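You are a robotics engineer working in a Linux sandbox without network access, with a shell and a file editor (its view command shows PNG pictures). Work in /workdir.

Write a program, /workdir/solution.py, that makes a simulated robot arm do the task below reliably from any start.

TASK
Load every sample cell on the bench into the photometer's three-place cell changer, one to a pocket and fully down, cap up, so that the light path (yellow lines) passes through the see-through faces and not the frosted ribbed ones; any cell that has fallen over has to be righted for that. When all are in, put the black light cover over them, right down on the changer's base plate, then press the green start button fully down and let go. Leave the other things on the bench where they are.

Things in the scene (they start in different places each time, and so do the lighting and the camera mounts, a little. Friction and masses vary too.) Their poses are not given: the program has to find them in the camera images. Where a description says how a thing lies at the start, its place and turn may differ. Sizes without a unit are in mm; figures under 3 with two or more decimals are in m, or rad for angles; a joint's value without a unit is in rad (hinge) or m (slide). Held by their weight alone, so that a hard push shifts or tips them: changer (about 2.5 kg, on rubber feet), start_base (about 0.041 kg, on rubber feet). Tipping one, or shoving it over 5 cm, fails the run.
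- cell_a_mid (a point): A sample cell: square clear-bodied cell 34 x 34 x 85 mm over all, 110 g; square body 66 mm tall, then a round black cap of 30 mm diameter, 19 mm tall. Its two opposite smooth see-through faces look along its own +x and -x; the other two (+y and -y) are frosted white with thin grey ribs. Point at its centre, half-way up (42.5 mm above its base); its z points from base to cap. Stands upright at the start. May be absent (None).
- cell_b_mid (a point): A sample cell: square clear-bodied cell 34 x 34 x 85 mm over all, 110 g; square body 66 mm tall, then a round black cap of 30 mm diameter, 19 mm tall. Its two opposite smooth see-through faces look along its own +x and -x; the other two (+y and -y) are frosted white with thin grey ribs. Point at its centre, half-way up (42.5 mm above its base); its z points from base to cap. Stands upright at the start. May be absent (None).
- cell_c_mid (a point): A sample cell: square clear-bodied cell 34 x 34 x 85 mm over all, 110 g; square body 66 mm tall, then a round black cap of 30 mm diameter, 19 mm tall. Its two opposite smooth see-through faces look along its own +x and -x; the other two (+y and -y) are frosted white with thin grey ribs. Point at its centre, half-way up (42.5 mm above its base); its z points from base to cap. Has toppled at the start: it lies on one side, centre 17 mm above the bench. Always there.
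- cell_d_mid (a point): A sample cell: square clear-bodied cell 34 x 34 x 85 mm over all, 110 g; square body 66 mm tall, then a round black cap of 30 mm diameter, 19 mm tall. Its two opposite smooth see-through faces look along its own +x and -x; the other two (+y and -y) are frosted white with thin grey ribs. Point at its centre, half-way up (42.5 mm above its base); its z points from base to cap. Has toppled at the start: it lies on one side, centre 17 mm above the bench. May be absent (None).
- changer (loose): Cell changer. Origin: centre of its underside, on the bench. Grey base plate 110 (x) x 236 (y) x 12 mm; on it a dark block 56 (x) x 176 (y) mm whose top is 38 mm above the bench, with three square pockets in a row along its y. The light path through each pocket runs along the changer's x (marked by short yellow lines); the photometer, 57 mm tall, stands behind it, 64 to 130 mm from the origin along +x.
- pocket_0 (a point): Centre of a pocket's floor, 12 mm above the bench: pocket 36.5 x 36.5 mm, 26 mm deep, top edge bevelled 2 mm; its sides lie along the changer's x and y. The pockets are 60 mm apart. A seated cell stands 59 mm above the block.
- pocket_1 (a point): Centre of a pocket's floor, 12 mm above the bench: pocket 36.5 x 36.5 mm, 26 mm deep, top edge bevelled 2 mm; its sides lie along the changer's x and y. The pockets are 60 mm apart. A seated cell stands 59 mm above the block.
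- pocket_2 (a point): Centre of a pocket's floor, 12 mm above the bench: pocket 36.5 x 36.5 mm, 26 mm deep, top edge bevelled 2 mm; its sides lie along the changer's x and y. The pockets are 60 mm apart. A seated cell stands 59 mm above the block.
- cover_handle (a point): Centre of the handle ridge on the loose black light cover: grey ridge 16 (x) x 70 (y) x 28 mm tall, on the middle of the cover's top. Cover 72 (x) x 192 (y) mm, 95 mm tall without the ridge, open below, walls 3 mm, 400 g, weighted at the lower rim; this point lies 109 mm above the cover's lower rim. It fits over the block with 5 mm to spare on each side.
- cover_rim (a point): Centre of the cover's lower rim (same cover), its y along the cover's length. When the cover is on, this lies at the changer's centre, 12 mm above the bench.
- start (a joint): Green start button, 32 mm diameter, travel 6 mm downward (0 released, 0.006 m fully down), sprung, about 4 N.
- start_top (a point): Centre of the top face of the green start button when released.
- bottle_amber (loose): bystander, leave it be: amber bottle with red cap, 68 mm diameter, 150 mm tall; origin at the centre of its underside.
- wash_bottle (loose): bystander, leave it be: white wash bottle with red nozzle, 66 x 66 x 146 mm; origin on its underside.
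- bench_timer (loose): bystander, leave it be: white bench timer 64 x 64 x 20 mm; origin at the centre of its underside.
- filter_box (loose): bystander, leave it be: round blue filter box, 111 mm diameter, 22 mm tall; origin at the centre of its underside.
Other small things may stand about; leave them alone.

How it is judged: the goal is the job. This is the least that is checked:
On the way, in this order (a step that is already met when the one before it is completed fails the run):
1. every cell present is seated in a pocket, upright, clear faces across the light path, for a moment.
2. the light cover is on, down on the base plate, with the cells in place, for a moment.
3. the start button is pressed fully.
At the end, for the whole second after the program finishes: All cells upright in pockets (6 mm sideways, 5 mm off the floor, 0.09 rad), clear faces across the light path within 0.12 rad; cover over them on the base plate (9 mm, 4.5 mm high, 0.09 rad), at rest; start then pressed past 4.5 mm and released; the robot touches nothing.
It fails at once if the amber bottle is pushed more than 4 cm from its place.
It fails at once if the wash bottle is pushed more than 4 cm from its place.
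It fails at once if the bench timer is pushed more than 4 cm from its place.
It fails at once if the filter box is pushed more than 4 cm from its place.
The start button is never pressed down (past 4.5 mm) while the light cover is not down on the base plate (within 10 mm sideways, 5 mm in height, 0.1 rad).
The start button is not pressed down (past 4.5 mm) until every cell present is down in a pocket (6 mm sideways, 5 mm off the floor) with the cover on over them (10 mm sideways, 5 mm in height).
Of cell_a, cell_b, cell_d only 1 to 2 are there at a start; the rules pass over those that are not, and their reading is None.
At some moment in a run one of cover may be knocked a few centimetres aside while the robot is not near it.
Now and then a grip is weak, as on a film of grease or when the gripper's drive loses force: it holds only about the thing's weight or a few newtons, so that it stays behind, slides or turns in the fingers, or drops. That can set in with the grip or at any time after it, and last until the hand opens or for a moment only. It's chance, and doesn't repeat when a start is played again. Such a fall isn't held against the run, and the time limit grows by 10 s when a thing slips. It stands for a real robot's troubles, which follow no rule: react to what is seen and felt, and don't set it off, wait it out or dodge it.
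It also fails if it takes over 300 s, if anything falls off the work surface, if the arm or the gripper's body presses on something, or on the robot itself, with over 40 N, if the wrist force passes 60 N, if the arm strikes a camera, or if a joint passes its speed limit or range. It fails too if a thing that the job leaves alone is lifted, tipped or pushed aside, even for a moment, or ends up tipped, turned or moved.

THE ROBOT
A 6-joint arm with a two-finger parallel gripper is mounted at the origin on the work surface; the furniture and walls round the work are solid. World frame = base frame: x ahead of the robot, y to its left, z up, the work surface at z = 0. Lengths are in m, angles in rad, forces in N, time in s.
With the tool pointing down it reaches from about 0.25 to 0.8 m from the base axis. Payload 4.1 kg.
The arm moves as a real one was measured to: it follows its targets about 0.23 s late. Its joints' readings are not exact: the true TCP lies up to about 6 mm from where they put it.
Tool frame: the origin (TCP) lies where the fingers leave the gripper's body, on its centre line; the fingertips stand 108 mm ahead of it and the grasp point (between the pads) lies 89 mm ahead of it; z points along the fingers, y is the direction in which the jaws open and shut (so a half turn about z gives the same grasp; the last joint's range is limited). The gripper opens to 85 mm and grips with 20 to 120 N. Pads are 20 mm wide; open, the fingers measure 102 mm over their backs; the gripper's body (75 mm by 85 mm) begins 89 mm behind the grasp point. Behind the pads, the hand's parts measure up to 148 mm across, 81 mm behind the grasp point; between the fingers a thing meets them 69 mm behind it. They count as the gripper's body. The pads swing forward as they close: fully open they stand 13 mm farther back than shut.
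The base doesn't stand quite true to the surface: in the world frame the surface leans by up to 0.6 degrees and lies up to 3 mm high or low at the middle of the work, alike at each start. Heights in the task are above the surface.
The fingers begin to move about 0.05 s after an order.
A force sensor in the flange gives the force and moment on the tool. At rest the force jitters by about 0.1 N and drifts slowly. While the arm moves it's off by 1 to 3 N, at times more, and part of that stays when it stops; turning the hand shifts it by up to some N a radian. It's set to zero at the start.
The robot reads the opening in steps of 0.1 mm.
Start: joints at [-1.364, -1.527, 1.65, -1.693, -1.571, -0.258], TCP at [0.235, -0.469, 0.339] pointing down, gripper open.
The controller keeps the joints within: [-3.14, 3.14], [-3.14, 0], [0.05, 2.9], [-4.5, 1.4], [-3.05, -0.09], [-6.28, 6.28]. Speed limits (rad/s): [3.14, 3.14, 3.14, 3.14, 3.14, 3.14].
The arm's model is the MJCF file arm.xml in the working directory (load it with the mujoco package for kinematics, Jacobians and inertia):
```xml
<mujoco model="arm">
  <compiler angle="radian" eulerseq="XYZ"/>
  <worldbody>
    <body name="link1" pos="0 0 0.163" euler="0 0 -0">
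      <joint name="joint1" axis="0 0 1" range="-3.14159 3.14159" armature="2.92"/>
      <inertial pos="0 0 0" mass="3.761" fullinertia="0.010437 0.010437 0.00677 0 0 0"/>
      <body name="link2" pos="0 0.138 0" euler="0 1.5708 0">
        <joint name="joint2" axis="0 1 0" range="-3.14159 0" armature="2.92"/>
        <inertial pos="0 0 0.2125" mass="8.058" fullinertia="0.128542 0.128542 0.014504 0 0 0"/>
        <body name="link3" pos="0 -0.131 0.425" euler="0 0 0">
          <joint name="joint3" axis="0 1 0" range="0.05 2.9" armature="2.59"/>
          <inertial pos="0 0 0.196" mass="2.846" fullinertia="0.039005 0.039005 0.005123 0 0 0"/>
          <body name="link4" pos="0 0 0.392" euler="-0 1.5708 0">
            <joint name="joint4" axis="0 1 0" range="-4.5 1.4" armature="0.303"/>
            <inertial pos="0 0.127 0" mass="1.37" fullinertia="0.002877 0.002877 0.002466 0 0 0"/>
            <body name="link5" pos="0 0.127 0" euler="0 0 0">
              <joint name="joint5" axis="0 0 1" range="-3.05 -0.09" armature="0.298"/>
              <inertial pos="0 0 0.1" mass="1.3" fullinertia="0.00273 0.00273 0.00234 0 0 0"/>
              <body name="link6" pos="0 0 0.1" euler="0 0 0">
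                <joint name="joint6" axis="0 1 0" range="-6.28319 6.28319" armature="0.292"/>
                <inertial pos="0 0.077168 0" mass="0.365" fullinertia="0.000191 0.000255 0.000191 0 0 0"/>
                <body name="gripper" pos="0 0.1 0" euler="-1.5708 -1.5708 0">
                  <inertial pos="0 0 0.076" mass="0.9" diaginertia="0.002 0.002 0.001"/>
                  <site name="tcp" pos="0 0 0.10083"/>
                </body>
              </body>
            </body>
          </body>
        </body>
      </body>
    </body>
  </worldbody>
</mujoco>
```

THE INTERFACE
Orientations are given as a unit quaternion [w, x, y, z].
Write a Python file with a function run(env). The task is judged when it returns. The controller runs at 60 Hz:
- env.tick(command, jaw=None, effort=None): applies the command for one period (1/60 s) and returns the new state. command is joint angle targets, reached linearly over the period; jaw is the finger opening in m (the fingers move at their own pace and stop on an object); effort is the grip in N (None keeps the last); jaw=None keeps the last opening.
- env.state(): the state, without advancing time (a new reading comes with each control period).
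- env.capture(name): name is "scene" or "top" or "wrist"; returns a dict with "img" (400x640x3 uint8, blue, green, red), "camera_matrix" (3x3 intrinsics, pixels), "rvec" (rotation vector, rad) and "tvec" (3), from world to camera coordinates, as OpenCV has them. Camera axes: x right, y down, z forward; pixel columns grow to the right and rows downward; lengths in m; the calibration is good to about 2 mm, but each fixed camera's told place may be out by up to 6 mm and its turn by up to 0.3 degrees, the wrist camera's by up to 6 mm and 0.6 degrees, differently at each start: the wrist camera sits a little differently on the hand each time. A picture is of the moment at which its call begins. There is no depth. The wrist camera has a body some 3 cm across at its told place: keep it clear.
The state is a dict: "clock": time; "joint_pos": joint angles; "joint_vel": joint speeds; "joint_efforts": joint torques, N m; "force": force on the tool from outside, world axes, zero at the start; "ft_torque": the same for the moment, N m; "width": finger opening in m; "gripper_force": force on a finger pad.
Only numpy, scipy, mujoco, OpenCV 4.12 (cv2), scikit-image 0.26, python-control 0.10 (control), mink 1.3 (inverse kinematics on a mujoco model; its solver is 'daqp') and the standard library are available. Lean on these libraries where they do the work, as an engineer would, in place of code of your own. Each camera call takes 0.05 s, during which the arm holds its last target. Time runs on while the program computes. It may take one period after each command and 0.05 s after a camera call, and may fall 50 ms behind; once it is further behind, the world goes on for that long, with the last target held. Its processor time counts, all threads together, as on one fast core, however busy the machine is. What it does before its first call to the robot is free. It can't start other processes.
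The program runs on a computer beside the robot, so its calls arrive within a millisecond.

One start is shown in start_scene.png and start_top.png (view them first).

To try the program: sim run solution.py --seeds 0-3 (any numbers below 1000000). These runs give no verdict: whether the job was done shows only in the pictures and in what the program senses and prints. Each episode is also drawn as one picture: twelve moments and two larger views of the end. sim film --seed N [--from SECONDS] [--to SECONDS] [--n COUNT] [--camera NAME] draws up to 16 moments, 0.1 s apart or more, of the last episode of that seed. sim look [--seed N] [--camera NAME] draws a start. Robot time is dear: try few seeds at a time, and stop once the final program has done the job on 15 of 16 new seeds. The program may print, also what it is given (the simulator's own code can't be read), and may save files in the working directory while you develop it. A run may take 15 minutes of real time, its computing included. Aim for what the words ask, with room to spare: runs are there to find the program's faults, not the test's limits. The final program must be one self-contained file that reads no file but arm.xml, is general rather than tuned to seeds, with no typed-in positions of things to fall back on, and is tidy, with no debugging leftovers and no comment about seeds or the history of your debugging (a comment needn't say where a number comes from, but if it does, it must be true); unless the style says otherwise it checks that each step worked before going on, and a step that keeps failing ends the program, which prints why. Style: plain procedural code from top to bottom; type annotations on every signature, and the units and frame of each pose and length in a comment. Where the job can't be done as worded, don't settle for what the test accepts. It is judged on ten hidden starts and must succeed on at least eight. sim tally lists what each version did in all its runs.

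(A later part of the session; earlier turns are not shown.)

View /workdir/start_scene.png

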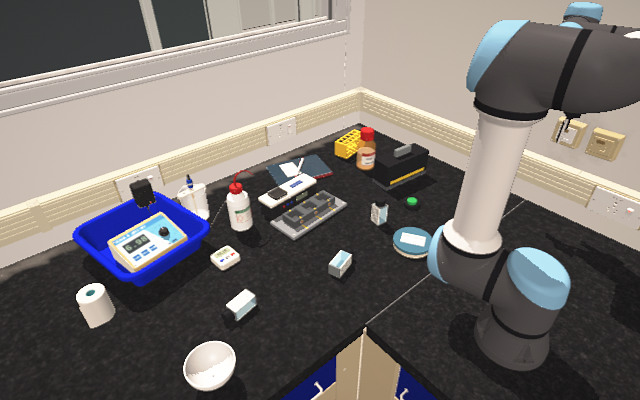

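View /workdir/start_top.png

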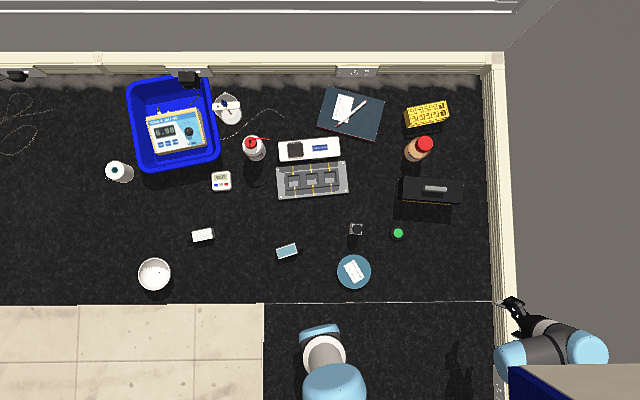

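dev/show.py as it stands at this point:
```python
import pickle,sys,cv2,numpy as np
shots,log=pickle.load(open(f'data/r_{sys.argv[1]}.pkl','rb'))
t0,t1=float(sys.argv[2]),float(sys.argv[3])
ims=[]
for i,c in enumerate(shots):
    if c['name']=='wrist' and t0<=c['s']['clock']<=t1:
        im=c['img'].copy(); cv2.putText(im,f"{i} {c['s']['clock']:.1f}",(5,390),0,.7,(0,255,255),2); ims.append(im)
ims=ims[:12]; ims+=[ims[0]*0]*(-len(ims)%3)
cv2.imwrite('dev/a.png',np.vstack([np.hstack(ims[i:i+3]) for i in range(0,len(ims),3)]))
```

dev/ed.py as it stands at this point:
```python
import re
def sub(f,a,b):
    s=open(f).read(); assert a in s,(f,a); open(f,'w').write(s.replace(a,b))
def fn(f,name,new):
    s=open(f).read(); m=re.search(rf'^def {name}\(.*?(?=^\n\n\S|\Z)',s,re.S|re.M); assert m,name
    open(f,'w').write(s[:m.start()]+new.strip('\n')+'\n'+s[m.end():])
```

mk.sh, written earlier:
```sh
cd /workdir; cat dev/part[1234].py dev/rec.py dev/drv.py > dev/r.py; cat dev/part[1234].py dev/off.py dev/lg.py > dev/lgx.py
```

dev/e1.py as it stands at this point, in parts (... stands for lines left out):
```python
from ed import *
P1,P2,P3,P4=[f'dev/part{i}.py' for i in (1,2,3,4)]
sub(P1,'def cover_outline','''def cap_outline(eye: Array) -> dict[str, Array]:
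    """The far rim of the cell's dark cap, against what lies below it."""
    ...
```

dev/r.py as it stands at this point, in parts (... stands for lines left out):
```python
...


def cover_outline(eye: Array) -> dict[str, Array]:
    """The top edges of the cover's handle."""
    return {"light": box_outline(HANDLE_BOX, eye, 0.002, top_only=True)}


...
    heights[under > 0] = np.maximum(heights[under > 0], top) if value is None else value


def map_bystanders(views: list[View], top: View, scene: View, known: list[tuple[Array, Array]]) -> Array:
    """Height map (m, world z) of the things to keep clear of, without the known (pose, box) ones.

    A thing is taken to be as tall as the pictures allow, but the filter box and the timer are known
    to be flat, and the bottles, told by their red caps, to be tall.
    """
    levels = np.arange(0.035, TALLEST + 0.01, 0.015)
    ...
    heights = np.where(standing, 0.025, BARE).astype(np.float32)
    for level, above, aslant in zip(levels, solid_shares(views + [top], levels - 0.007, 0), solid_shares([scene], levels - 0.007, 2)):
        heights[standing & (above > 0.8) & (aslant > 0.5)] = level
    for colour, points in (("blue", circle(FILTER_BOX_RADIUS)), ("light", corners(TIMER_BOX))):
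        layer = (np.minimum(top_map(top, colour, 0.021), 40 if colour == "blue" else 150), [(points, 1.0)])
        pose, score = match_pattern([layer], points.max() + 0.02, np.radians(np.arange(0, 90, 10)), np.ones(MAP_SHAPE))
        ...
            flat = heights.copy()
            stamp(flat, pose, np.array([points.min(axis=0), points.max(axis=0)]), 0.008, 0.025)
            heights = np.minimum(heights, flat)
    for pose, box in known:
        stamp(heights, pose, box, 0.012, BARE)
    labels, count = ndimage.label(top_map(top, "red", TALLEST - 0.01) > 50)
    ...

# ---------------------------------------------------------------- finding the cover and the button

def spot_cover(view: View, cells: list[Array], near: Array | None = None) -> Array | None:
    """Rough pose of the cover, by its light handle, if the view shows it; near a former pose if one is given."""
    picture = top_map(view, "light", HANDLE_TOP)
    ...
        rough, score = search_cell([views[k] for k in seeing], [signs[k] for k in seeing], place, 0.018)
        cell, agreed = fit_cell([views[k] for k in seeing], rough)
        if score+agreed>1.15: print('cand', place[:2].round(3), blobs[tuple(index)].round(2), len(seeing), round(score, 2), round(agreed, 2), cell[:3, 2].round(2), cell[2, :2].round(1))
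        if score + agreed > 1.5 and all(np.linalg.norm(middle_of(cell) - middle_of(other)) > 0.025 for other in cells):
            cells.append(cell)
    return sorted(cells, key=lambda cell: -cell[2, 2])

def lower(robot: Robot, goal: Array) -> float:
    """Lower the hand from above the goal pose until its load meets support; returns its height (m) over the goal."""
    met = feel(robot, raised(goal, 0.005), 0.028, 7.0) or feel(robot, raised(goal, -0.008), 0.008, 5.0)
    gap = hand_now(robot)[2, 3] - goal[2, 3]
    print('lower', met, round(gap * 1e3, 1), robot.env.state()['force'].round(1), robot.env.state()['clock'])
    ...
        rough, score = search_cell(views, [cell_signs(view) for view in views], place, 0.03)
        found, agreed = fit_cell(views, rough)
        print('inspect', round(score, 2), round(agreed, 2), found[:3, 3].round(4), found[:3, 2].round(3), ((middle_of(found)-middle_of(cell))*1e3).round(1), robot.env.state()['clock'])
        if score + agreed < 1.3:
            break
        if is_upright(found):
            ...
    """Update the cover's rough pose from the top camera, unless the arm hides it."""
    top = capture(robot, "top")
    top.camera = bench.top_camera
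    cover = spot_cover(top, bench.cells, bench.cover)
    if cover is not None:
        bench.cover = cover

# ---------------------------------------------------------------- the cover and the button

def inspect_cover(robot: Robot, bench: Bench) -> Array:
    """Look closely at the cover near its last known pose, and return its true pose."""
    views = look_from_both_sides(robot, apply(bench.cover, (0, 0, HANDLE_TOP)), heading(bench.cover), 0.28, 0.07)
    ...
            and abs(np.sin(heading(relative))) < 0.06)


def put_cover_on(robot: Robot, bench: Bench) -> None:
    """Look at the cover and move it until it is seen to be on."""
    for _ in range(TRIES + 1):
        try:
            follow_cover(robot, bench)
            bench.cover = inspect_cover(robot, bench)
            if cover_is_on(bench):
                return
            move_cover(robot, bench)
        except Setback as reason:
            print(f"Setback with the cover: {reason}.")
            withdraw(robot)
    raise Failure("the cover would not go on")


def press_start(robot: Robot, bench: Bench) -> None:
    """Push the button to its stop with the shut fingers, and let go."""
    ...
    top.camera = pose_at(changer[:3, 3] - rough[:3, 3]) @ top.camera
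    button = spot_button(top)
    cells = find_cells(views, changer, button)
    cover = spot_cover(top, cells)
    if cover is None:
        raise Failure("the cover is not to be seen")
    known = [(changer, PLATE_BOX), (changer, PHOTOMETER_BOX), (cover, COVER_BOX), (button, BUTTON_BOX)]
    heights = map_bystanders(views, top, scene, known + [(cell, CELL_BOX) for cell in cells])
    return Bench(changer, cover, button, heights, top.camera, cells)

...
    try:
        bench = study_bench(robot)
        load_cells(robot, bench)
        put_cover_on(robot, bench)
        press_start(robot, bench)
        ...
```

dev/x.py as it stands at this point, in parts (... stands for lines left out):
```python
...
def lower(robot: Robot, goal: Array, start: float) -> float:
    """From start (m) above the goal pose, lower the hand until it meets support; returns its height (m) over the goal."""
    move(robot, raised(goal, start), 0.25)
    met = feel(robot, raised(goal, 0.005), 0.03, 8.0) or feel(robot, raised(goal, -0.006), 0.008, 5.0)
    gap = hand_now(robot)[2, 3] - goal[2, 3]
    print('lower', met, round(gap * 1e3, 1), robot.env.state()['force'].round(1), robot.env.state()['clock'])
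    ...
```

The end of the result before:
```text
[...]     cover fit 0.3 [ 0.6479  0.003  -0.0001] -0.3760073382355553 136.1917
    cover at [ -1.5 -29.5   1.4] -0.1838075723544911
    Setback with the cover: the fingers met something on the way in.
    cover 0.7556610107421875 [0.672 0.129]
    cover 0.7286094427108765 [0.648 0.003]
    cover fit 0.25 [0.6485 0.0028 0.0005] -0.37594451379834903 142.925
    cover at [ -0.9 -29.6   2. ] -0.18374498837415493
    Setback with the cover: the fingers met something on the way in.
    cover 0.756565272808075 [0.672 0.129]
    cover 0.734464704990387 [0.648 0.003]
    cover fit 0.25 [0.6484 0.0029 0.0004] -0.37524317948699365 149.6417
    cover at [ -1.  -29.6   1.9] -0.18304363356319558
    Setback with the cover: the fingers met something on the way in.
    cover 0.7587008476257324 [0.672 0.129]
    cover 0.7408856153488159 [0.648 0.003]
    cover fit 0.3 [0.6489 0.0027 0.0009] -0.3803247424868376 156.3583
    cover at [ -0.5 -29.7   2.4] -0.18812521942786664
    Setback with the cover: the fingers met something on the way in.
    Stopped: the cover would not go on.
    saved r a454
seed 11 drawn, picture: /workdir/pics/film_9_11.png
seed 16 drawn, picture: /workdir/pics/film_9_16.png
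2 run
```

```bash
cd /workdir; python dev/show.py 0d6d 110 135; cp dev/a.png dev/b.png; python dev/show.py a454 102 137;  python dev/lgx.py a454 106.5 114.5 12
```

View /workdir/dev/b.png

View /workdir/dev/a.png

View /workdir/pics/film_9_11.png

```text
106.51 [528.9  41.   55. ] [528.9  41.   55.1] [1.7 1.  0.8] [ 0.   -0.   -0.01] 56.4 0.0
106.71 [528.9  41.   55. ] [529.2  41.   55.4] [0.7 0.9 5.3] [0.1  0.26 0.  ] 31.7 47.1
106.96 [528.9  41.   60. ] [529.   41.   55.3] [2.  0.3 1.4] [-0.12 -0.04 -0.01] 33.3 14.2
107.16 [528.9  41.   86.4] [528.7  41.   62.7] [ 1.7  0.9 -1.5] [-0.  0.  0.] 33.3 14.0
107.36 [528.9  41.   95. ] [529.1  40.9  82.9] [ 1.7  1.3 -0.3] [ 0.   -0.   -0.01] 33.2 16.6
107.56 [528.9  41.   95. ] [529.   41.   92.5] [ 1.7  0.9 -0.7] [-0.01  0.01 -0.  ] 33.2 16.6
107.76 [528.9  41.   95. ] [528.9  41.   94.5] [ 1.6  0.4 -0.9] [-0.  0. -0.] 33.2 16.6
108.01 [528.9  41.   97.2] [528.9  41.   94.8] [ 1.7  0.9 -1. ] [0. 0. 0.] 33.2 16.6
108.21 [529.1  40.9 108.2] [528.8  41.   99. ] [ 1.6  1.2 -0.6] [ 0.01 -0.   -0.  ] 33.2 16.6
108.41 [556.3  38.8 108.2] [532.   40.8 106. ] [ 0.1  1.2 -0.3] [ 0.02  0.14 -0.01] 33.2 16.6
108.61 [610.1  34.5 108.2] [558.7  38.6 108.3] [ 1.9  1.3 -1. ] [ 0.    0.13 -0.  ] 33.2 16.6
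108.81 [650.   31.4 108.2] [605.7  34.8 108.9] [ 1.2  1.9 -0.9] [-0.02 -0.06 -0.  ] 33.2 16.6
109.01 [654.3  31.  108.2] [641.3  31.9 108.4] [ 3.   3.2 -0.8] [-0.04 -0.13 -0.02] 33.2 16.6
109.21 [654.3  31.  108.2] [651.8  31.2 108.1] [ 1.1  2.6 -0.5] [-0.01 -0.02 -0.01] 33.2 16.6
109.41 [654.3  31.  108.2] [653.9  31.1 108.1] [ 1.3  2.4 -0.8] [-0.03  0.   -0.01] 33.2 16.6
109.61 [654.3  31.  108.2] [654.2  31.  108.1] [ 1.   2.5 -0.7] [-0.02  0.01 -0.01] 33.2 16.6
109.86 [654.3  31.  107.3] [654.3  31.  108.1] [ 0.9  2.7 -0.7] [-0.02  0.01 -0.02] 33.2 16.6
110.06 [654.3  31.  101.7] [654.3  31.1 106.5] [ 1.1  2.2 -0.4] [-0.01  0.02 -0.02] 33.2 16.6
110.26 [654.3  31.   96.1] [654.3  31.1 101.9] [0.8 2.7 0. ] [-0.02  0.02 -0.01] 33.2 16.6
110.46 [654.3  31.   90.5] [654.3  31.1  96.4] [ 1.6  2.9 -0.4] [-0.02  0.02 -0.01] 33.2 16.6
110.66 [654.3  31.   84.8] [654.3  31.   90.8] [ 1.4  2.6 -0.3] [-0.02  0.01 -0.01] 33.2 16.6
110.86 [654.3  31.1  79.2] [654.3  31.1  85.2] [ 1.4  2.9 -0.5] [-0.03  0.02 -0.02] 33.2 16.6
111.06 [654.3  31.1  73.6] [654.3  31.1  79.6] [ 1.3  2.5 -0.6] [-0.01  0.02 -0.02] 33.2 16.6
111.26 [654.3  31.1  71.3] [654.2  31.1  74.1] [ 1.6  2.5 -0.1] [-0.01  0.02 -0.03] 33.2 16.6
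111.46 [654.3  31.1  71.3] [654.2  31.1  71.7] [ 0.5  2.9 -0.6] [-0.02  0.01 -0.01] 33.2 16.6
111.66 [654.3  31.1  71.3] [654.2  31.1  71.2] [ 0.8  2.8 -0.6] [-0.02  0.01 -0.01] 33.2 16.6
111.86 [654.3  31.1  70.2] [654.3  31.   71.1] [ 0.9  2.6 -0.6] [-0.02  0.02 -0.  ] 33.2 16.6
112.06 [654.3  31.1  68.6] [654.2  31.   70.1] [ 1.   2.7 -0.7] [-0.03  0.01 -0.01] 33.2 16.6
112.26 [654.3  31.1  67. ] [654.2  31.1  68.6] [ 0.9  2.6 -0.6] [-0.01  0.02 -0.02] 33.2 16.6
112.46 [654.3  31.1  65.4] [654.4  31.1  67.2] [0.5 2.6 2.7] [ 0.05  0.22 -0.01] 33.2 17.1
112.66 [654.3  31.1  63.8] [654.4  31.   65.7] [0.3 2.8 2.8] [ 0.03  0.23 -0.01] 33.2 17.8
112.86 [654.3  31.1  62.2] [654.4  31.1  64.1] [0.4 2.5 3.4] [ 0.03  0.23 -0.02] 33.2 18.6
113.06 [654.3  31.1  60.6] [654.4  31.   62.5] [0.7 3.  2.4] [ 0.03  0.23 -0.02] 33.3 16.8
113.26 [654.3  31.1  58.9] [654.3  31.1  60.8] [0.7 2.4 2.4] [ 0.02  0.18 -0.02] 33.3 16.6
113.46 [654.6  31.   60.2] [654.6  31.   60.1] [-2.8  3.3 14. ] [ 0.12  1.34 -0.01] 32.3 46.3
113.66 [654.6  31.   60.2] [654.7  31.   60.3] [0.2 2.8 4.5] [ 0.03  0.41 -0.01] 32.3 45.4
113.86 [654.6  31.   60.2] [654.6  31.   60.1] [1.4 2.6 0.7] [-0.01  0.03 -0.02] 48.1 0.0
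114.06 [654.6  31.   61.8] [654.6  31.   60.1] [1.4 2.8 0.4] [-0.02  0.01 -0.01] 50.0 0.0
114.26 [654.3  30.6 108.7] [654.3  30.9  68.4] [ 1.4  2.8 -0.9] [-0.03  0.02 -0.02] 50.0 0.0
114.46 [654.3  30.6 137.4] [654.9  30.6 101.1] [1.5 3.2 0.5] [-0.02  0.01 -0.02] 50.0 0.0
```

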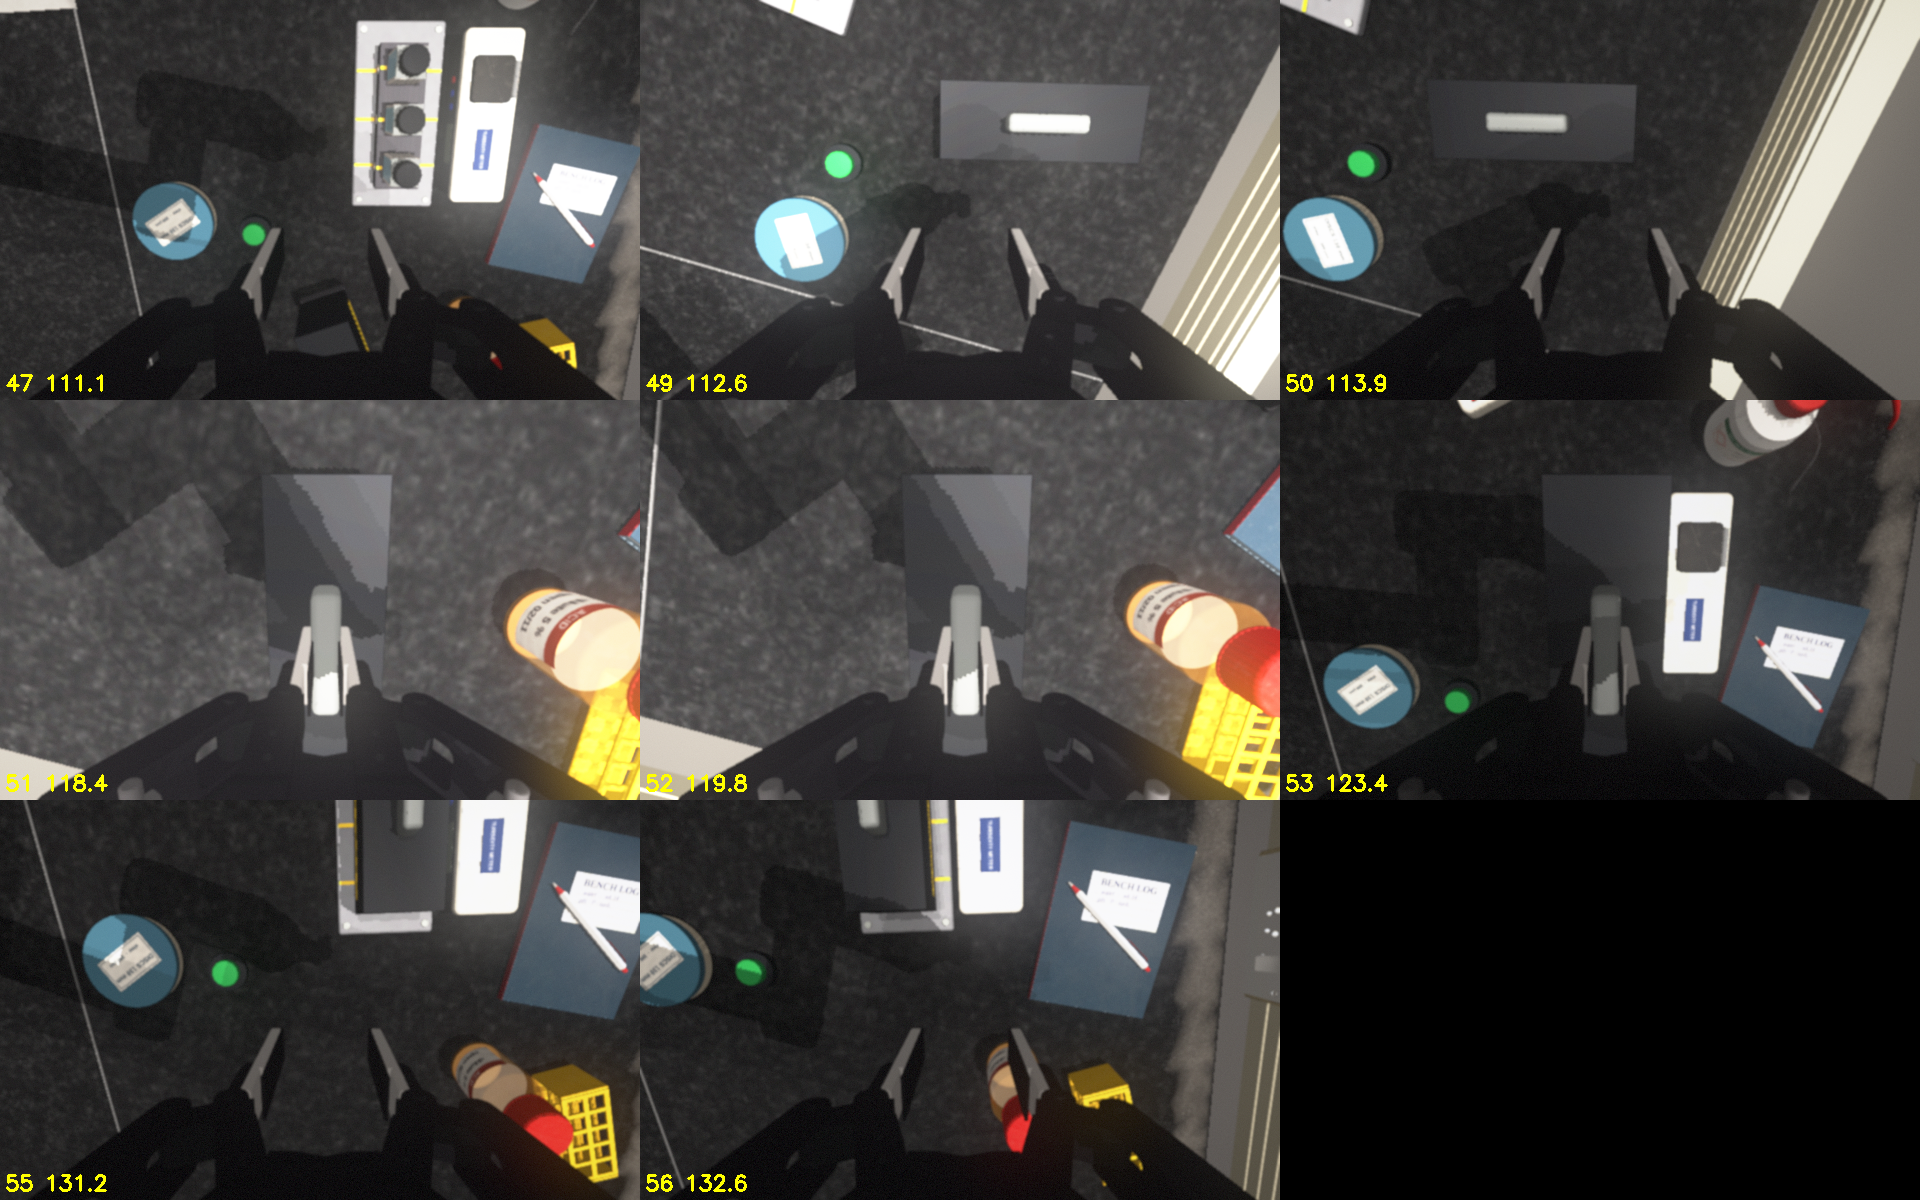

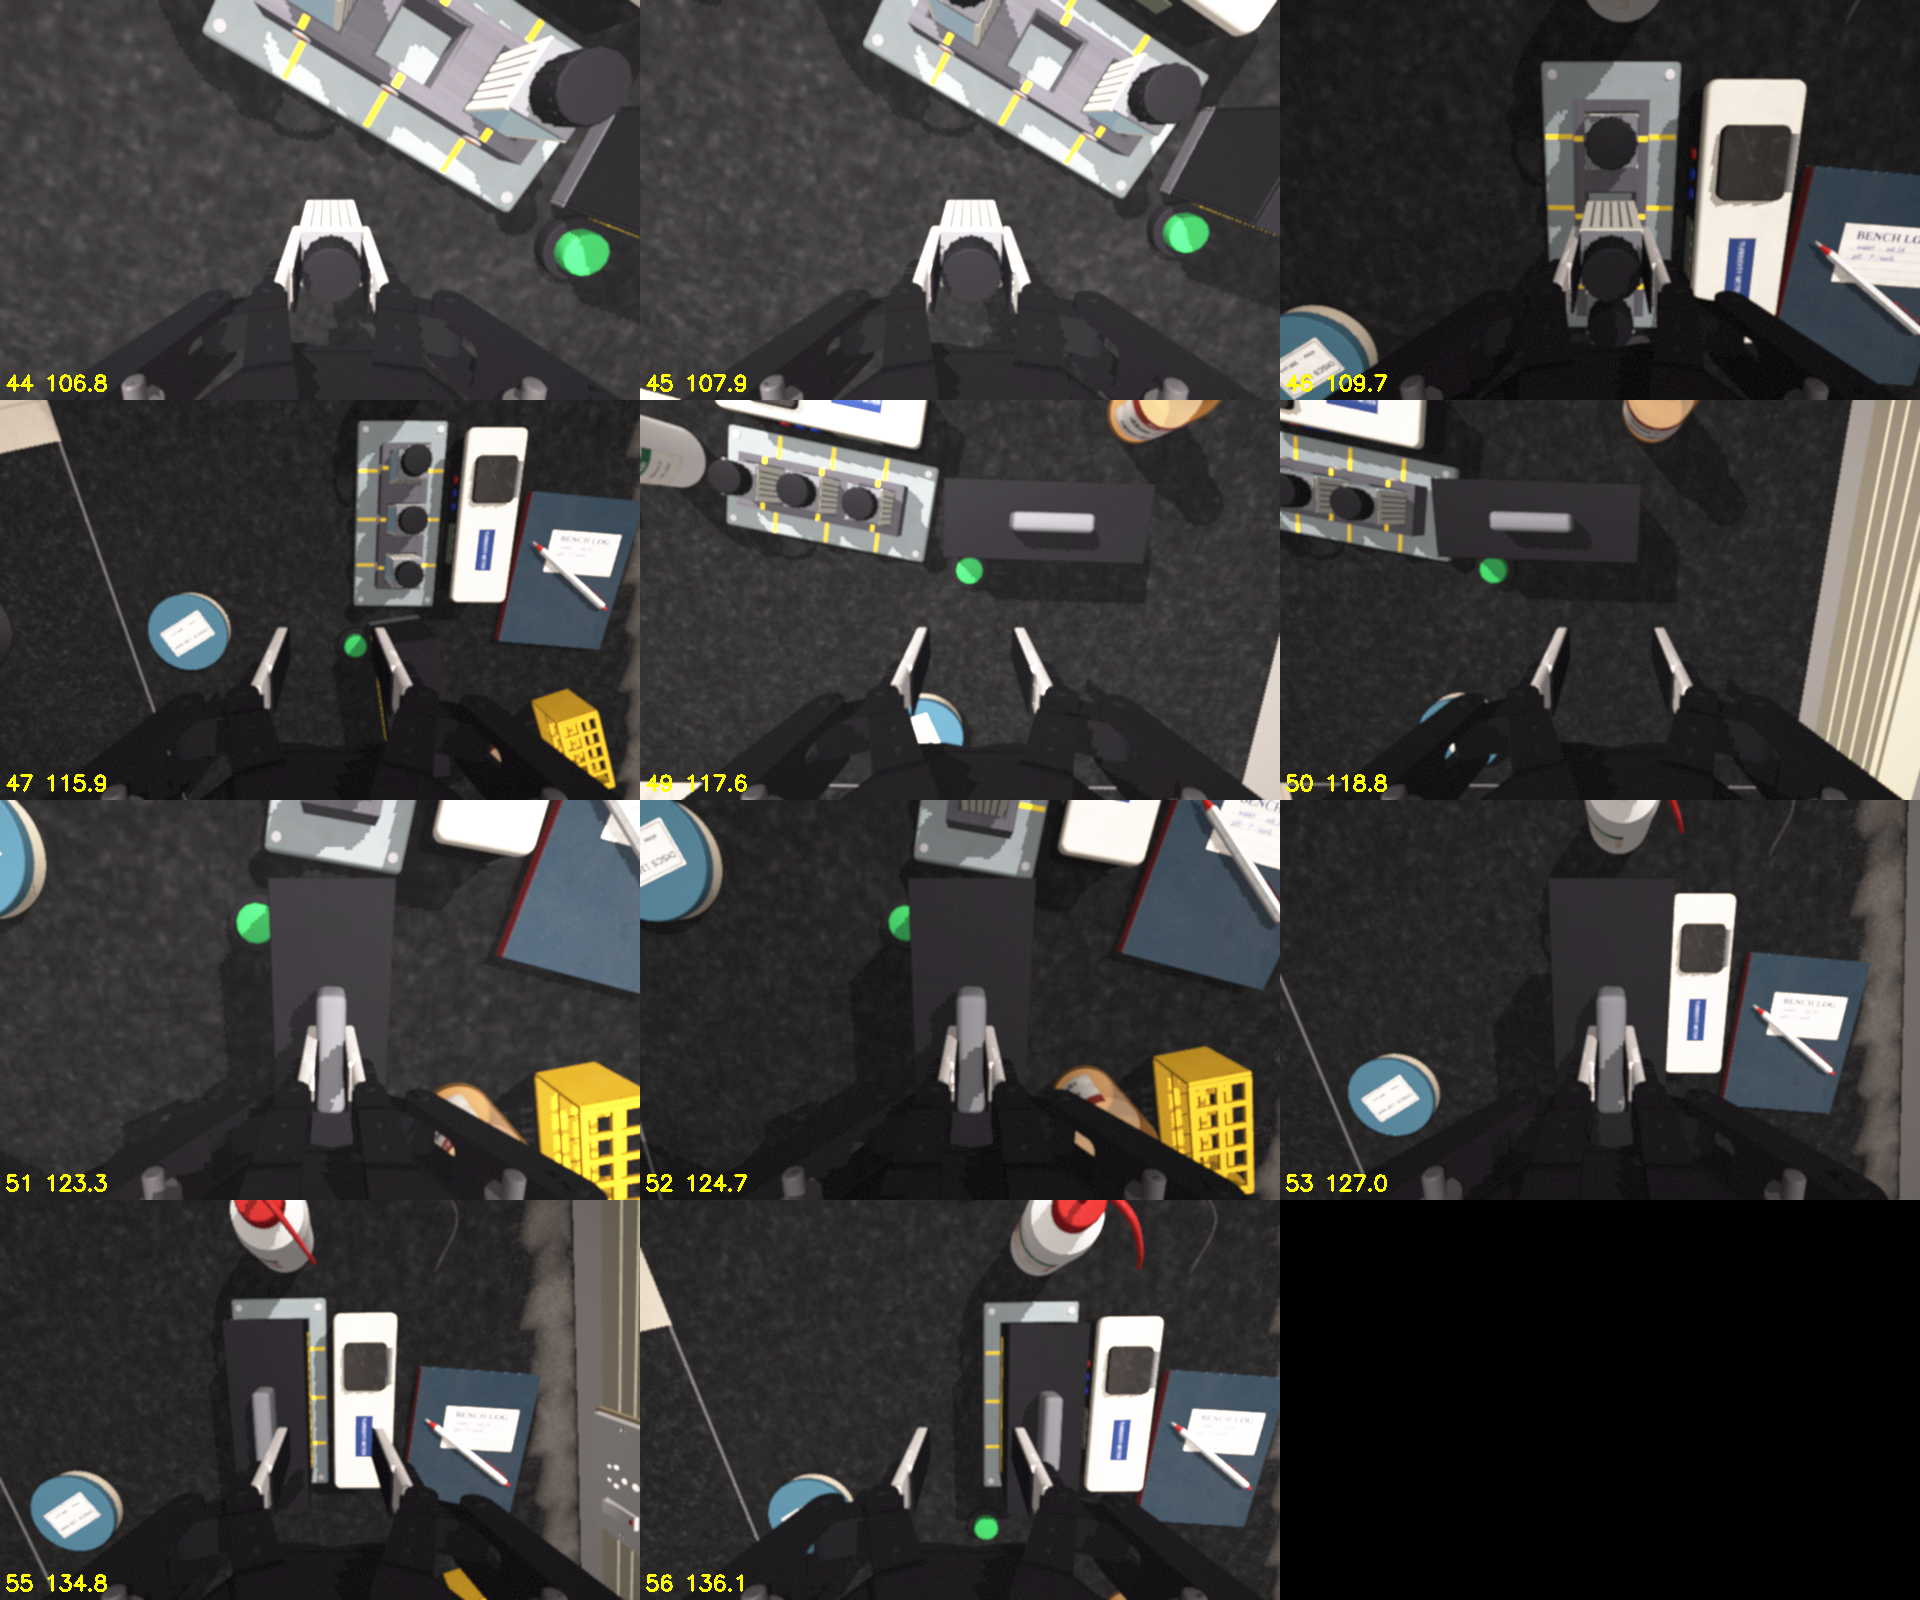

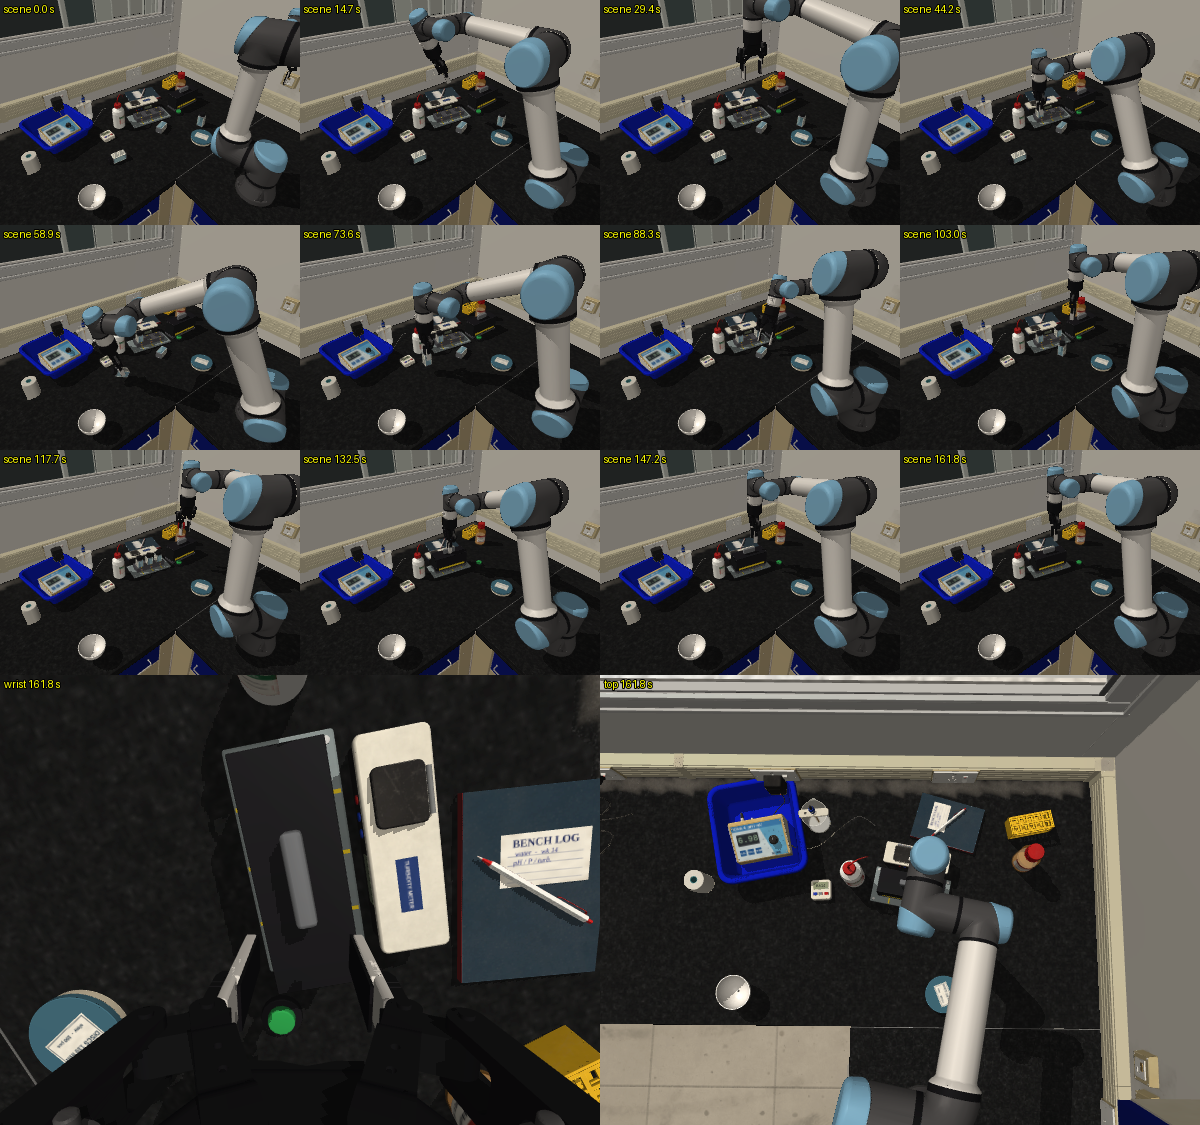

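```bash
cd /workdir; cat > dev/e2.py <<'E'
from ed import *
P1,P2,P3,P4=[f'dev/part{i}.py' for i in (1,2,3,4)]
sub(P1,'''    """The top edges of the cover's handle."""
    return {"light": box_outline(HANDLE_BOX, eye''','''    """The top edges of the cover's handle, which are rounded and so show a little below its top."""
    return {"light": box_outline(HANDLE_BOX - (0, 0, 0.0025), eye''')
fn(P3,'spot_cover','''
def spot_cover(views: list[View], height: float, allowed: Array) -> tuple[Array, float]:
    """Rough pose of the cover by its light handle, given its rim's height (m), and the match's correlation."""
    patches = [(corners(COVER_BOX), 0.1), (corners(HANDLE_BOX), 1.0)]
    layers = [(top_map(view, "light", height + HANDLE_TOP), patches) for view in views]
    pose, score = match_pattern(layers, 0.045, np.radians(np.arange(-90, 90, 6)), allowed)
    print('cover', height, round(score, 2), pose[:2,3])
    return raised(pose, height), score


def spot_cover_on_bench(top: View, changer: Array, cells: list[Array], near: Array | None) -> Array | None:
    """Rough pose of the cover if the top view shows it on the bench, close to the pose near if one is given."""
    allowed = np.full(MAP_SHAPE, near is None, np.float32)
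    if near is not None:
        stamp(allowed, near, HANDLE_BOX, 0.08, 1)
    for pose, box in [(changer, PLATE_BOX), (changer, PHOTOMETER_BOX)] + [(cell, CELL_BOX) for cell in cells]:
        stamp(allowed, pose, box, 0.025, 0)
    pose, score = spot_cover([top], 0.0, allowed)
    return pose if score > (0.6 if near is None else 0.78) else None


def spot_flat_things(top: View) -> list[tuple[Array, Array]]:
    """The (pose, box) of the filter box and of the timer, where the top view shows them."""
    things = []
    for colour, ceiling, points in (("blue", 40, circle(FILTER_BOX_RADIUS)), ("light", 150, corners(TIMER_BOX))):
        layer = (np.minimum(top_map(top, colour, 0.021), ceiling), [(points, 1.0)])
        pose, score = match_pattern([layer], points.max() + 0.02, np.radians(np.arange(0, 90, 10)), np.ones(MAP_SHAPE))
        print(colour, round(score, 2), pose[:2,3])
        if score > 0.65:
            things.append((pose, np.array([points.min(axis=0), points.max(axis=0)])))
    return things
''')
s=open(P3).read(); a=s.index('    for colour, points in (("blue", circle'); b=s.index('    for pose, box in known:')
open(P3,'w').write(s[:a]+'''    for pose, box in flat:
        capped = heights.copy()
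        stamp(capped, pose, box, 0.008, 0.025)
        heights = np.minimum(heights, capped)
'''+s[b:])
sub(P3,"scene: View, known: list[tuple[Array, Array]])","scene: View, flat: list, known: list)")
sub(P3,"but the filter box and the timer are known\n    to be flat, and the bottles, told by their red caps, to be tall.","except for the flat (pose, box) ones,\n    and the bottles, told by their red caps, are tall.")
sub(P3,"if score + agreed > 1.5 and","if score + agreed > CELL_MATCH and"); sub(P4,"score + agreed < 1.3","score + agreed < CELL_MATCH")
sub(P1,"TRIES =","CELL_MATCH = 1.55  # the least that a cell's search score and outline agreement add up to; a good match gives 2\nTRIES =")
sub(P4,"spot_cover(top, bench.cells, bench.cover)","spot_cover_on_bench(top, bench.changer, bench.cells, bench.cover)")
sub(P4,"    cover = spot_cover(top, cells)","    cover = spot_cover_on_bench(top, changer, cells, None)")
sub(P4,"top, scene, known +","top, scene, spot_flat_things(top), known +")
sub(P4,"-0.008), 0.008","-0.006), 0.008")
fn(P4,'inspect_cover','''
def inspect_cover(robot: Robot, rough: Array) -> Array | None:
    """Look closely at the cover's handle where this rough pose puts it; returns its true pose if it is there."""
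    views = look_from_both_sides(robot, apply(rough, (0, 0, HANDLE_TOP)), heading(rough), 0.28, 0.07)
    cover, agreed = fit_outline(views, rough, cover_outline, (0.008, 0.008, 0.01, 0.004, 0.004, 0.1), (12, 6, 3, 2))
    print('cover fit', agreed, cover[:3, 3].round(4), heading(cover), robot.env.state()['clock'])
    return cover if agreed > 0.7 else None


def find_cover(robot: Robot, bench: Bench) -> Array:
    """The cover's true pose: where it was last known to be, or else anywhere from there to the changer."""
    cover = inspect_cover(robot, bench.cover)
    if cover is not None:
        return cover
    between = (bench.cover[:3, 3] + bench.changer[:3, 3]) / 2
    views = [look(robot, between + shift, 0.58, 0.0) for shift in ((0.03, -0.1, 0), (-0.06, 0.1, 0))]
    allowed = np.zeros(MAP_SHAPE, np.float32)
    stamp(allowed, pose_at(between), np.zeros((2, 3)), 0.35, 1)
    matches = [spot_cover(views, height, allowed) for height in np.arange(0, 0.11, 0.012)]
    cover = inspect_cover(robot, max(matches, key=lambda match: match[1])[0])
    if cover is None:
        raise Setback("it can't be made out")
    return cover
''')
fn(P4,'put_cover_on','''
def put_cover_on(robot: Robot, bench: Bench) -> None:
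    """Look at the cover and move it until it is seen to be on."""
    follow_cover(robot, bench)
    for _ in range(TRIES + 1):
        try:
            bench.cover = find_cover(robot, bench)
            if cover_is_on(bench):
                return
            move_cover(robot, bench)
        except Setback as reason:
            print(f"Setback with the cover: {reason}.")
            withdraw(robot)
    raise Failure("the cover would not go on")
''')
E
PYTHONPATH=dev python dev/e2.py; sh dev/mk.sh; sim run dev/r.py --seeds 5,13,18 > dev/out.txt; grep -v "^    held 0.03[12]. 4" dev/out.txt
```

```text
seed 5: ran (129.4 s, 5.63 s of it while the program computed)
  peaks (forces smoothed over 0.04 s; joint_speed as a share of its limit): {'wrist_N': 19.83, 'joint_speed': 0.72}
  printed:
    changer 0.8168679475784302
    cal 9 [  3.7  -3.2  -1.4   6.8  -1.9   2.5  -3.   -0.7  -3.1   1.4  -1.5  -9.2  -0.6  -0.2   1.    1.4 -33.3] 0.17
    cand [ 0.441 -0.042] 0.54 4 0.92 0.96 [-0. -0.  1.] [0. 0.]
    cand [0.528 0.108] 0.58 4 1.14 0.89 [ 0.27 -0.96  0.  ] [-0.  1.]
    cand [0.636 0.387] 0.49 3 0.81 0.46 [ 0.92 -0.39  0.  ] [-0.  1.]
    cand [0.696 0.153] 0.51 4 0.95 1.0 [-0. -0.  1.] [-0. -0.]
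    cover 0.0 0.84 [ 0.498 -0.237]
    blue 0.77 [ 0.357 -0.117]
    light 0.96 [0.642 0.372]
    inspect 0.75 0.98 [ 0.4381 -0.0409 -0.0009] [-0. -0.  1.] [-0.  -0.1  0.1] 33.1583
    cover 0.0 0.86 [ 0.564 -0.252]
    lower True 1.9 [ 1.7 -0.5  1.6] 43.9917
    changer 0.94 [0.1 0.1 0. ]
    seated 1.0 [-0.1  0.1 -0.8] 0.055
    inspect 0.89 0.95 [ 0.6959  0.1552 -0.0003] [-0.001 -0.001  1.   ] [-0.2 -0.  -0.7] 49.4667
    cover 0.0 0.86 [ 0.564 -0.252]
    lower True 0.9 [ 1.5 -0.5  1.3] 60.9
    changer 0.9 [0.1 0.1 0. ]
    seated 1.0 [-0.   0.  -1.8] 0.066
    inspect 1.08 0.95 [0.5214 0.1357 0.0157] [ 0.261 -0.965 -0.   ] [-0.1  0.1 -1.8] 68.0167
    ends [-1.4  7.1]
    cover 0.0 0.86 [ 0.564 -0.252]
    stand 44.97585859320224 0.06 [ 0.52763272  0.04358845 -0.00141992] 68.0667
    held 0.032 47 [-0.7 -0.4  3. ] 73.1333
    held 0.032 46 [ 0.4 -0.8 -1.5] 74.2
    held 0.032 46 [ 1.9 -7.5 -4.7] 76.5
    lower True 0.2 [ 0.9 -8.1 -0.5] 79.0
    inspect 0.84 1.0 [ 0.5278  0.0434 -0.0009] [-0.    -0.001  1.   ] [ 0.2 -0.2  0.6] 84.9667
    cover 0.0 0.86 [ 0.564 -0.252]
    lower True 1.3 [ 2.  -0.2  1.1] 95.8167
    changer 0.84 [0.  0.1 0. ]
    seated 1.0 [-0.   0.1 -1.4] 0.07
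    cover 0.0 0.86 [ 0.564 -0.252]
    cover fit 0.9871794871794872 [ 0.5621 -0.2524 -0.0033] -0.1967465174295388 101.35
    cover at [ -57.  -241.4   -0.1] -0.10761866472550473
    held 0.0124 61 [ 0.6 -0.3  4. ] 106.0667
    held 0.0124 60 [ 1.5 -0.6 -4.2] 107.2667
    held 0.0124 60 [ 1.5 -0.7 -3.8] 109.6
    lower True 0.7 [ 1.3 -0.6  1.1] 114.8833
    cover fit 0.9935897435897436 [ 0.6404 -0.0168  0.0106] -0.08552980634600982 119.0833
    cover at [ 0.1  0.3 12. ] 0.0036041448611498507
    button 0.9104477611940298 [ 0.32323166 -0.29871137  0.02035692] [ 0.327 -0.294  0.03 ]
    press True -0.009018871911836396 [-3.63133505  1.4856796   8.65909811]
    Done: cells loaded, cover on, start pressed.
    saved r 5560
seed 13: ran (91.94 s, 6.86 s of it while the program computed)
  peaks (forces smoothed over 0.04 s; joint_speed as a share of its limit): {'wrist_N': 9.52, 'joint_speed': 0.72}
  printed:
    changer 0.8413745164871216
    cal 11 [ -2.5  -4.7  -1.5   7.8   0.    0.3   1.8  -1.5   2.4   5.5  -5.8  -5.4  -0.9  -0.5   1.3   1.5 -85.8] 0.181
    cand [ 0.453 -0.003] 0.47 4 0.84 0.96 [0. 0. 1.] [-0. -0.]
    cand [0.525 0.39 ] 0.55 4 1.12 0.91 [ 0.55 -0.84  0.  ] [-0.  1.]
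    cand [0.636 0.405] 0.49 3 0.91 0.5 [-1.    0.06  0.  ] [-0.  1.]
    cover 0.0 0.88 [ 0.453 -0.342]
    blue 0.77 [ 0.369 -0.024]
    light 0.97 [0.639 0.396]
    inspect 0.83 0.99 [ 0.4481 -0.0051 -0.0013] [-0.    -0.001  1.   ] [ 0.2 -0.2 -0.5] 32.1583
    cover 0.0 0.88 [ 0.453 -0.342]
    lower True 1.4 [1.8 1.5 1. ] 42.5083
    changer 0.93 [ 0. -0.  0.]
    seated 1.0 [-0.1  0.  -1.8] 0.122
    inspect 1.12 1.0 [0.5467 0.3539 0.0169] [-0.549  0.836 -0.001] [-0.9 -0.6 -0.8] 49.1833
    ends [22.1 -1.6]
    cover 0.0 0.88 [ 0.453 -0.342]
    stand 45.03086316618599 0.06 [ 0.55156778  0.27659931 -0.00148267] 49.2333
    held 0.032 47 [-0.8  2.8 -0.3] 54.1833
    held 0.0315 52 [-0.7  1.8 -3.8] 55.25
    held 0.0315 52 [ 2.1 -2.5 -0.6] 57.3333
    lower True 1.8 [ 1.7 -2.5  2. ] 59.6333
    inspect 0.99 0.99 [ 0.5505  0.2785 -0.0001] [-0. -0.  1.] [-1.   1.9  1.4] 64.3167
    cover 0.0 0.9 [ 0.468 -0.381]
    held 0.0294 51 [ 0.4  0.  -1. ] 69.6333
    held 0.0294 46 [0.6 4.5 1.8] 72.8833
    lower True 19.0 [1.5 4.4 3.6] 74.3333
    changer 0.88 [0.1 0.  0. ]
    seated 0.19 [-0.1 -0.  -1.7] 0.006
    Setback with a cell: the cell is not seen seated in its pocket.
    changer 0.87 [ 0.1 -0.   0. ]
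    seated 1.0 [-0.1  0.  -1.8] 0.124
    seated 0.27 [-0.1 -0.  -2. ] 0.018
    seated 0.23 [-0.   0.1  1. ] 0.039
    cand [0.633 0.393] 0.51 2 0.95 0.43 [ 0.99 -0.15  0.  ] [0. 1.]
    Stopped: a cell has got to where it can't be made out.
    saved r 3ee0
seed 18: ran (110.11 s, 5.21 s of it while the program computed)
  peaks (forces smoothed over 0.04 s; joint_speed as a share of its limit): {'wrist_N': 17.59, 'joint_speed': 0.72}
  printed:
    changer 0.8664759397506714
    cal 11 [-0.3 -8.8 -1.5  9.4  2.5 -4.4  4.6 -0.2  3.3  0.9 -0.5 -9.1 -0.7 -0.3  1.7  1.4  3. ] 0.177
    cand [0.561 0.237] 0.56 4 1.11 0.95 [ 0.76 -0.65  0.  ] [-0.  1.]
    cand [0.624 0.378] 0.49 3 0.84 0.41 [-0.86  0.51  0.  ] [0. 1.]
    cand [0.675 0.231] 0.57 4 1.06 0.93 [-0. -0.  1.] [ 0. -0.]
    cover 0.0 0.94 [ 0.57  -0.366]
    blue 0.77 [ 0.327 -0.096]
    light 0.97 [0.636 0.378]
    inspect 1.06 0.99 [ 0.6764  0.2303 -0.0005] [-0.001 -0.     1.   ] [-0.2 -0.3 -1.4] 31.9417
    cover 0.0 0.95 [ 0.63  -0.363]
    lower True 0.2 [1.5 0.6 1.2] 43.0083
    changer 0.94 [-0.  0.  0.]
    seated 1.0 [-0.1  0.  -2.5] 0.093
    inspect 1.09 1.0 [0.5306 0.2627 0.0167] [ 0.767 -0.641 -0.   ] [-0.1 -0.8 -0.2] 50.0667
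    ends [-2.9 34.1]
    cover 0.0 0.95 [ 0.63  -0.363]
    stand 44.98610850911478 0.06 [ 0.56590541  0.16880304 -0.0016143 ] 50.1667
    lower True 1.1 [-1.8 -1.2  4.7] 60.8833
    inspect 1.03 0.99 [ 0.5661  0.1685 -0.0006] [-0.001  0.     1.   ] [ 0.1 -0.3  1. ] 65.8417
    cover 0.0 0.95 [ 0.63  -0.363]
    lower True 0.7 [1.4 0.7 1.2] 76.3083
    changer 0.91 [-0.   0.1  0. ]
    seated 1.0 [-0.1  0.  -3.3] 0.094
    cover 0.0 0.95 [ 0.63  -0.363]
    cover fit 1.0 [ 0.6291 -0.3669 -0.004 ] -0.2813249024326403 81.925
    cover at [  86.7 -307.2    0.7] -0.11012062588652571
    held 0.0124 61 [0.6 0.9 3.3] 86.625
    held 0.0124 60 [ 1.1  1.2 -3.9] 88.1083
    held 0.0124 60 [ 0.6  0.6 -3.4] 90.8583
    lower True 0.6 [1.1 0.4 0.6] 96.1583
    cover fit 1.0 [ 0.5955 -0.0492  0.0101] -0.16615256580693782 100.375
    cover at [-0.5  0.3 11.7] 0.005013533758782424
    button 1.0 [ 0.40985888 -0.31438434  0.01967204] [ 0.414 -0.309  0.03 ]
    press True -0.008126324491691359 [-2.2945813   0.11951081  7.75030991]
    Done: cells loaded, cover on, start pressed.
    saved r d5f8
seed 5 drawn, picture: /workdir/pics/film_12_5.png
seed 13 drawn, picture: /workdir/pics/film_12_13.png
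seed 18 drawn, picture: /workdir/pics/film_12_18.png
3 run
```

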